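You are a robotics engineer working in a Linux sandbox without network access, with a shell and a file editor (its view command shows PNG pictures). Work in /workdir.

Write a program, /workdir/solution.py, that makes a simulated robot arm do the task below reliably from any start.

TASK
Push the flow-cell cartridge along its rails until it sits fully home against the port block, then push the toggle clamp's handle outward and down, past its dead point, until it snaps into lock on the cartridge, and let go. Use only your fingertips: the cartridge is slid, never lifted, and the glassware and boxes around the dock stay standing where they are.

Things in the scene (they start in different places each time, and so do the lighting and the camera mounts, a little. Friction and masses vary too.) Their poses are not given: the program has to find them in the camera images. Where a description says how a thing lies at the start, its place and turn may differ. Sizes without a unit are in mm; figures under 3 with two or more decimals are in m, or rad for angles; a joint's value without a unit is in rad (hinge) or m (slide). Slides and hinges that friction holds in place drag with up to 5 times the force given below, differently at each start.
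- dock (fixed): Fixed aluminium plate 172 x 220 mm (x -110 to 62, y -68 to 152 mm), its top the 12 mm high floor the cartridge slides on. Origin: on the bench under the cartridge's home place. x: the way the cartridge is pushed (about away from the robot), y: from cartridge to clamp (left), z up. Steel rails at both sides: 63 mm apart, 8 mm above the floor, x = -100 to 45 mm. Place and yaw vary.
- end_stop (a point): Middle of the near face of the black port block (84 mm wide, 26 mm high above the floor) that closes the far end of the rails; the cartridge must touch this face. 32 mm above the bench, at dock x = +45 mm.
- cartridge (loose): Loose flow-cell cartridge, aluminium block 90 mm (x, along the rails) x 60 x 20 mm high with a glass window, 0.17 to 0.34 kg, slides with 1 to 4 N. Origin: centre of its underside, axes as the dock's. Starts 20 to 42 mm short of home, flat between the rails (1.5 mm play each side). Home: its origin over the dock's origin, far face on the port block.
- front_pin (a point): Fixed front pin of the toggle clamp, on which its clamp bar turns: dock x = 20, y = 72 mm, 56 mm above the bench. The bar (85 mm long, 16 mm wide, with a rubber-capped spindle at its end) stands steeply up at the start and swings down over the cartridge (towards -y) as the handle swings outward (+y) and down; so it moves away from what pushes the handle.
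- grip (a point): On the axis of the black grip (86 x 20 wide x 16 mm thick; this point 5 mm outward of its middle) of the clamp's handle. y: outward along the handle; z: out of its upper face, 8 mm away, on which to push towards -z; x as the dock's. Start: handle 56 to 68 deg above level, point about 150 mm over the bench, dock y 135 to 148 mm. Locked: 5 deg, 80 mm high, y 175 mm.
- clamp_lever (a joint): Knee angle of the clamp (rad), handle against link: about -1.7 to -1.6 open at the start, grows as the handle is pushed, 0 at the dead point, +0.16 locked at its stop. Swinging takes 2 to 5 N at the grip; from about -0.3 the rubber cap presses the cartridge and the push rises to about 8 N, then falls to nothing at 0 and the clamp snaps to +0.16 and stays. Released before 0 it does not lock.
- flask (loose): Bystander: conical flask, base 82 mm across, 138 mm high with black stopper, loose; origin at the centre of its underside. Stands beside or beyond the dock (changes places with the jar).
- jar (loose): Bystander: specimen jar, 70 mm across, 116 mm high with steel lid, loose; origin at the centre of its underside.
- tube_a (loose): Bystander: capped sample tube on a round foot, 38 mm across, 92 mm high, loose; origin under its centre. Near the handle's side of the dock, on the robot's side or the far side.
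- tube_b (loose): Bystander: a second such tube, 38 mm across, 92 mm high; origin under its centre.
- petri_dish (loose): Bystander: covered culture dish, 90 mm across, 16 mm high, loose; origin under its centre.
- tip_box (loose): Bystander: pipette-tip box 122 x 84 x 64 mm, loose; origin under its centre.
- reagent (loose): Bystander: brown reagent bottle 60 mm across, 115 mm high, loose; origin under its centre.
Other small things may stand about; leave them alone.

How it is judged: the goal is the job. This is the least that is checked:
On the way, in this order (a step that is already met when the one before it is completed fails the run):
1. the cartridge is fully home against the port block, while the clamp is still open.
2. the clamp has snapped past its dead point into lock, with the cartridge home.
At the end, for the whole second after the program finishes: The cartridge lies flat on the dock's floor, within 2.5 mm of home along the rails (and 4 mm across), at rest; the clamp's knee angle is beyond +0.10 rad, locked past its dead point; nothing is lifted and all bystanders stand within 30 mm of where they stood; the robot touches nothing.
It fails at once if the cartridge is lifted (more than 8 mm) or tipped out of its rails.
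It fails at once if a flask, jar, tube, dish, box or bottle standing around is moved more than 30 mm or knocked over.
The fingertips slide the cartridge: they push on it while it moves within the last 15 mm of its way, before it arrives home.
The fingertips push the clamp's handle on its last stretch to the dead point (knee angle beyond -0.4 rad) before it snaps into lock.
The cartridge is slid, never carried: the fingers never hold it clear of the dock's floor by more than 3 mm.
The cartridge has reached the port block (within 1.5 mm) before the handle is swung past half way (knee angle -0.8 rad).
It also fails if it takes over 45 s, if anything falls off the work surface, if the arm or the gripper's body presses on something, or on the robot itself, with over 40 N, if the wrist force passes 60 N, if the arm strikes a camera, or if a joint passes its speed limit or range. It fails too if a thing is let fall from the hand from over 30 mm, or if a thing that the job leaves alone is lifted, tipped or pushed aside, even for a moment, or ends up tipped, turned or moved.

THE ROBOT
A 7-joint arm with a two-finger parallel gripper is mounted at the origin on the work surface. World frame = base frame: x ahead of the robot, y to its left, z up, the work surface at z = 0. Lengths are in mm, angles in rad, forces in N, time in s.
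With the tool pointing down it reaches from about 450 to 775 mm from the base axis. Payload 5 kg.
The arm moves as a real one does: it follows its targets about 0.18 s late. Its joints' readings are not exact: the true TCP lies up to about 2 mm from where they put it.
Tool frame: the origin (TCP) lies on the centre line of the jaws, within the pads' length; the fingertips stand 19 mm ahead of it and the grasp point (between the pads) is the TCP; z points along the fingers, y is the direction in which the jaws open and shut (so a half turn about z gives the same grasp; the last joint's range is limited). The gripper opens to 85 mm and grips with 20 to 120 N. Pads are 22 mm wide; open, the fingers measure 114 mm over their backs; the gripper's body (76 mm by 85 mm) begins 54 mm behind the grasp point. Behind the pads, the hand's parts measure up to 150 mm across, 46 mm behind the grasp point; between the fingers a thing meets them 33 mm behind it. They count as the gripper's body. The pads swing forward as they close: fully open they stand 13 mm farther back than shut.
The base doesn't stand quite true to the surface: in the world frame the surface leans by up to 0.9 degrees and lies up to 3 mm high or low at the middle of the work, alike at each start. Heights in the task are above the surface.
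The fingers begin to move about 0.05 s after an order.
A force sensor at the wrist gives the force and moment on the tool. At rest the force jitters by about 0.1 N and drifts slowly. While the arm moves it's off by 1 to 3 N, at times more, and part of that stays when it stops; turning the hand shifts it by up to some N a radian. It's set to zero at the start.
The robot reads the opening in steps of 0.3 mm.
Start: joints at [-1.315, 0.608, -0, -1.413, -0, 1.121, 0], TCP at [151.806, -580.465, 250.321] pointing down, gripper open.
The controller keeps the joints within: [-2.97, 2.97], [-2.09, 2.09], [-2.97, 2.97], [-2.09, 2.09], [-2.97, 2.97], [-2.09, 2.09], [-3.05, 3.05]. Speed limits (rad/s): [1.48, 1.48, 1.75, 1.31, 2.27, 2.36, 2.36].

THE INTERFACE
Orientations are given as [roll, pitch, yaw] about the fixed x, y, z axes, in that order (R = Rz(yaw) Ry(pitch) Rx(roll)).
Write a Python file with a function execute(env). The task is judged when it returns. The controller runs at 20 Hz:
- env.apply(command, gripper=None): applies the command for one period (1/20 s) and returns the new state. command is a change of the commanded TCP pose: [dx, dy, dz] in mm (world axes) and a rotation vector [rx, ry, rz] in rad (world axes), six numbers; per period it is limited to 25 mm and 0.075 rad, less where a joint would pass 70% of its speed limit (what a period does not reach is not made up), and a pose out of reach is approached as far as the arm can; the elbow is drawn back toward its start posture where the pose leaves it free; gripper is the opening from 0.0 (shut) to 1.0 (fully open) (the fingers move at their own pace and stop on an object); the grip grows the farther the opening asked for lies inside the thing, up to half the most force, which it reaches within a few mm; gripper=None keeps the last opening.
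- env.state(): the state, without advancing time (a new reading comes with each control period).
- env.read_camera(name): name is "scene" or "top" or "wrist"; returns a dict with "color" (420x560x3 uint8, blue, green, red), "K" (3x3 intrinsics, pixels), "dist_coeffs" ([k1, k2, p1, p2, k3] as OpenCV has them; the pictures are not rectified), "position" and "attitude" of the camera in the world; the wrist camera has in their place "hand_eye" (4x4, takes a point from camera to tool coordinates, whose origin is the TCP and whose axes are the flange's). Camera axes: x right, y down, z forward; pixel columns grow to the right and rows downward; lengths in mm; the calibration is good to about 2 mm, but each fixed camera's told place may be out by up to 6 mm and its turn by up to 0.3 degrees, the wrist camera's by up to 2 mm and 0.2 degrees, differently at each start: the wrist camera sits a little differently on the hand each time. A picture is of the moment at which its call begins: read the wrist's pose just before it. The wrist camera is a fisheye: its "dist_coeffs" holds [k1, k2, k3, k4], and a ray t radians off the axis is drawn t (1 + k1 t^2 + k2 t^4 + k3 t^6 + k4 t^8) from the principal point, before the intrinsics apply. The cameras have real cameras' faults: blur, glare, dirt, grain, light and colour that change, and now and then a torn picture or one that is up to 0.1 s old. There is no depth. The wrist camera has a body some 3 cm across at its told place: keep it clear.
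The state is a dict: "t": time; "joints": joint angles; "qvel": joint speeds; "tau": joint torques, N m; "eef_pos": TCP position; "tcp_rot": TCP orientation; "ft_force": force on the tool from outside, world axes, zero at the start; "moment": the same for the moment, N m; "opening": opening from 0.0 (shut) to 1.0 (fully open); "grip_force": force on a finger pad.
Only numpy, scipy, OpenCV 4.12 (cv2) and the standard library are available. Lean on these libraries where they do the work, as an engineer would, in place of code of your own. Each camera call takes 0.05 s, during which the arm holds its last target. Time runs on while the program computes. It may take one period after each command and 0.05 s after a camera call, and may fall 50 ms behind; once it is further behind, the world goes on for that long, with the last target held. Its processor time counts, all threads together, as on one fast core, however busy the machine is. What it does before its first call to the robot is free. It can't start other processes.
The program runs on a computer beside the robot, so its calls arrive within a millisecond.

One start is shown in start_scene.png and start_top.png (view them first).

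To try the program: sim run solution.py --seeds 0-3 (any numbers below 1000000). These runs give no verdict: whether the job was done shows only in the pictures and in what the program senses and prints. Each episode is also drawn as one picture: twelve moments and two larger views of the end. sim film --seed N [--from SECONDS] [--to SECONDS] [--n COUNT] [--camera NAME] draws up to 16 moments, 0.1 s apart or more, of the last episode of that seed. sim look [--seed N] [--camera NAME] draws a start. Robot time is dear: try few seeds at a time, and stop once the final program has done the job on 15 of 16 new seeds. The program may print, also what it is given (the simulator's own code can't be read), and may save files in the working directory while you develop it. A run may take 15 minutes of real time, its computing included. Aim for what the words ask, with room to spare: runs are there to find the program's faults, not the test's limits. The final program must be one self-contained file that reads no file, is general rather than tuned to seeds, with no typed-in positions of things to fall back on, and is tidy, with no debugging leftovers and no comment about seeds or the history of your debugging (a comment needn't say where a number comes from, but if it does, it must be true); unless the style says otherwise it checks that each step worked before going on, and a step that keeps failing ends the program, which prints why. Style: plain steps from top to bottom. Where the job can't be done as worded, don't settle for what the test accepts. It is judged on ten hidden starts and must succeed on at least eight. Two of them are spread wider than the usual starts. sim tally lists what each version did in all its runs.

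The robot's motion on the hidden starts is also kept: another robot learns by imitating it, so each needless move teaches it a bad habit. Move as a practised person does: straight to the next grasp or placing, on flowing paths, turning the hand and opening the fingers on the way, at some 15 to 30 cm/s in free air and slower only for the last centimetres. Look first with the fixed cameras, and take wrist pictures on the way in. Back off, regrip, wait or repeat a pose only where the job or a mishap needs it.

View /workdir/start_scene.png

View /workdir/start_top.png

```bash
cd /workdir; ls -la; sim --help; sim run --help; sim look --help; sim film --help; nproc; python3 -V
```

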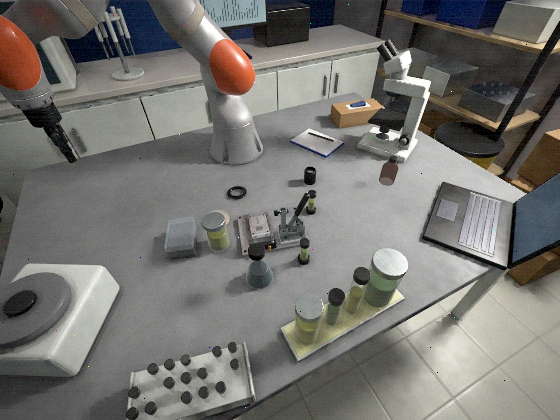

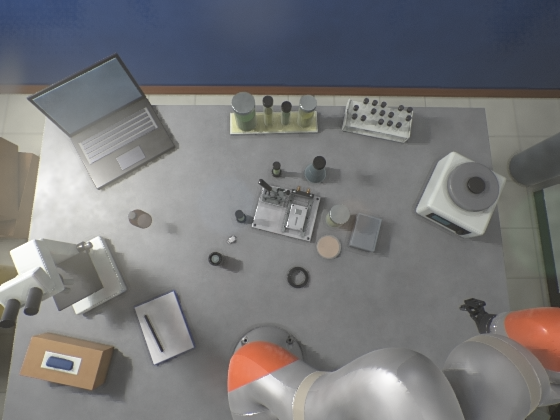

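```text
total 712
drwxr-xr-x  3 agent agent   4096 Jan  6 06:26 .
drwxr-xr-x 23 root  root    4096 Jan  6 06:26 ..
drwxr-xr-x  2 agent agent   4096 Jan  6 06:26 pics
-rw-r--r--  1 agent agent 441313 Jan  1  1970 start_scene.png
-rw-r--r--  1 agent agent 273445 Jan  1  1970 start_top.png
usage: sim [-h] {run,look,film,tally} ...

positional arguments:
  {run,look,film,tally}

options:
  -h, --help            show this help message and exit
usage: sim run [-h] [--seeds SEEDS] [--film] program

positional arguments:
  program

options:
  -h, --help     show this help message and exit
  --seeds SEEDS
  --film
usage: sim look [-h] [--seed SEED] [--camera CAMERA]

options:
  -h, --help       show this help message and exit
  --seed SEED
  --camera CAMERA
usage: sim film [-h] [--seed SEED] [--from START] [--to STOP] [--n N]
                [--camera CAMERA]

options:
  -h, --help       show this help message and exit
  --seed SEED
  --from START
  --to STOP
  --n N
  --camera CAMERA
4
Python 3.13.15
```

```bash
cd /workdir; mkdir -p data; cat > probe0.py <<'E'
import numpy as np, pickle, time, os
def execute(env):
    s=env.state(); print(s)
    d={'state':s}
    for n in ('scene','top','wrist'):
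        d[n]=[env.read_camera(n) for _ in range(3)]
        print(n,{k:v for k,v in d[n][0].items() if k!='color'})
    k=len([f for f in os.listdir('/workdir/data') if f.startswith('s')])
    pickle.dump(d,open('/workdir/data/s%d.pkl'%k,'wb'))
E
time sim run probe0.py --seeds 0; ls data pics; sim look --seed 1 --camera top; sim tally
```

```text
seed 0: ran (1.75 s)
  peaks (forces smoothed over 0.04 s; joint_speed as a share of its limit): {'wrist_N': 0.07, 'joint_speed': 0.0}
  printed:
    {'t': 0.0, 'joints': array([-1.31500373e+00,  6.07798122e-01,  7.10437479e-06, -1.41319825e+00,
           -7.23802417e-08,  1.12058967e+00,  6.90359711e-06]), 'qvel': array([-0.00274322, -0.00108255, -0.00259627, -0.00032829,  0.00160348,
            0.0037388 ,  0.00047706]), 'tau': array([-4.94872543e-01, -5.77595626e+01, -7.16594310e-01,  2.40948790e+01,
           -6.72493758e-01, -3.46551007e-02,  1.56526189e-02]), 'eef_pos': array([ 151.80905865, -580.46874638,  250.32285061]), 'tcp_rot': array([-3.14158866e+00, -6.60597856e-06, -1.31500477e+00]), 'ft_force': array([0., 0., 0.]), 'moment': array([-0.00141999, -0.0009185 , -0.0021359 ]), 'grip_force': 0.0, 'opening': 0.9985128805620607}
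    scene {'K': array([[288.32222222,   0.        , 279.5       ],
           [  0.        , 288.32222222, 209.5       ],
           [  0.        ,   0.        ,   1.        ]]), 'dist_coeffs': array([-0.0091,  0.0116,  0.    ,  0.    ,  0.    ]), 'position': array([1127.9232376 , -332.26849278,  767.06725406]), 'attitude': array([-2.35027919, -0.01973325,  1.14093274])}
    top {'K': array([[343.35875,   0.     , 282.20375],
           [  0.     , 342.92125, 209.5175 ],
           [  0.     ,   0.     ,   1.     ]]), 'dist_coeffs': array([-5.412e-02,  6.110e-02, -9.800e-04, -9.000e-05, -2.060e-02]), 'position': array([ 279.5501918 ,  -53.4200717 , 1239.59178392]), 'attitude': array([-2.92119624,  0.0091985 , -1.54868321])}
    wrist {'K': array([[133.4375 ,   0.     , 280.375  ],
           [  0.     , 133.175  , 207.44375],
           [  0.     ,   0.     ,   1.     ]]), 'dist_coeffs': array([ 0.1013, -0.0175,  0.    ,  0.    ]), 'hand_eye': array([[ 5.76680299e-04, -9.62144944e-01, -2.72537657e-01,
             6.85367611e+01],
           [ 9.99999817e-01,  5.05201092e-04,  3.32444030e-04,
             1.70878922e+01],
           [-1.82173021e-04, -2.72537799e-01,  9.62145059e-01,
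            -1.23703555e+02],
           [ 0.00000000e+00,  0.00000000e+00,  0.00000000e+00,
             1.00000000e+00]])}
1 run
data:
s0.pkl

pics:
picture: /workdir/pics/look_1.png
version 1, probe0.py: 1 runs, on seeds 0; peak wrist force 0 N, highest fall 0 mm, largest shift of a thing to be left alone 0 mm
The program as it stands hasn't run.

real	0m17.428s
user	0m0.056s
sys	0m0.024s
```

```bash
cd /workdir; cat > v0.py <<'E'
import pickle,cv2,numpy as np
d=pickle.load(open('data/s0.pkl','rb'))
t=d['top'][0]['color'];s=d['scene'][0]['color']
a=cv2.resize(t[130:290,200:400],None,fx=4,fy=4,interpolation=cv2.INTER_CUBIC)
b=cv2.resize(s[150:310,170:370],None,fx=4,fy=4,interpolation=cv2.INTER_CUBIC)
cv2.imwrite('a.png',np.vstack([np.hstack([a,b]),np.pad(np.hstack([t,d['wrist'][0]['color']]),((0,0),(0,480),(0,0)))]))
E
python3 v0.py; python3 -c "import cv2;print(cv2.imread('pics/look_1.png').shape)"
```

View /workdir/a.png

View /workdir/pics/look_1.png

```text
(420, 560, 3)
```

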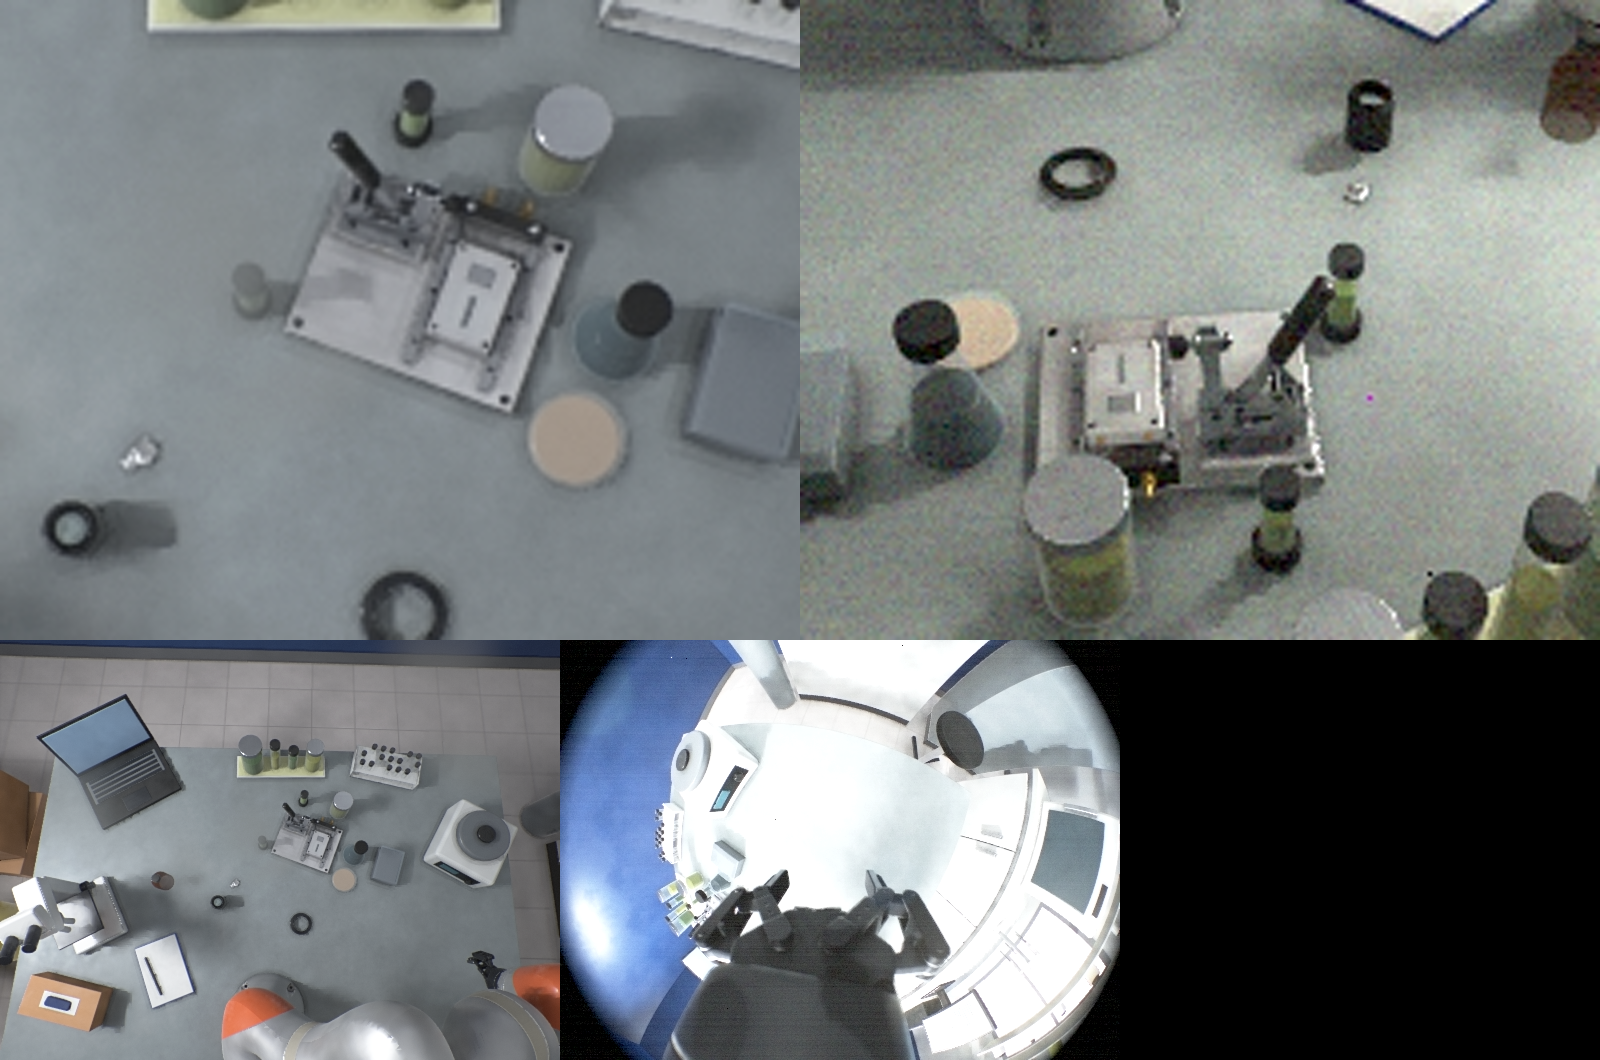

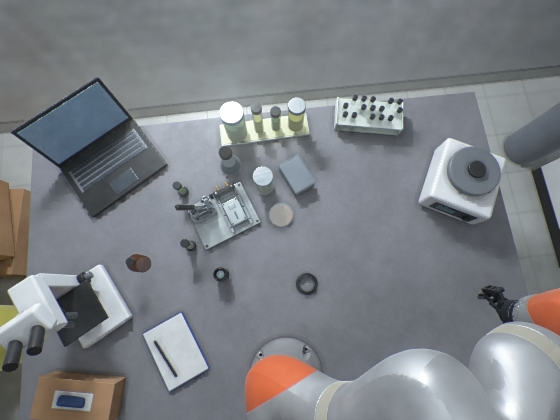

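```bash
cd /workdir; mkdir -p looks; time (for s in $(seq 2 13); do sim look --seed $s --camera top >/dev/null; cp pics/look_$s.png looks/top_$s.png; done); python3 -c "
import cv2,numpy as np
im=[cv2.resize(cv2.imread(f'looks/top_{s}.png')[90:310,150:410],None,fx=1.8,fy=1.8,interpolation=cv2.INTER_CUBIC) for s in range(2,14)]
cv2.imwrite('a.png',np.vstack([np.hstack(im[i:i+4]) for i in (0,4,8)]))"
```

View /workdir/a.png

```text

real	1m24.511s
user	0m0.719s
sys	0m0.298s
```

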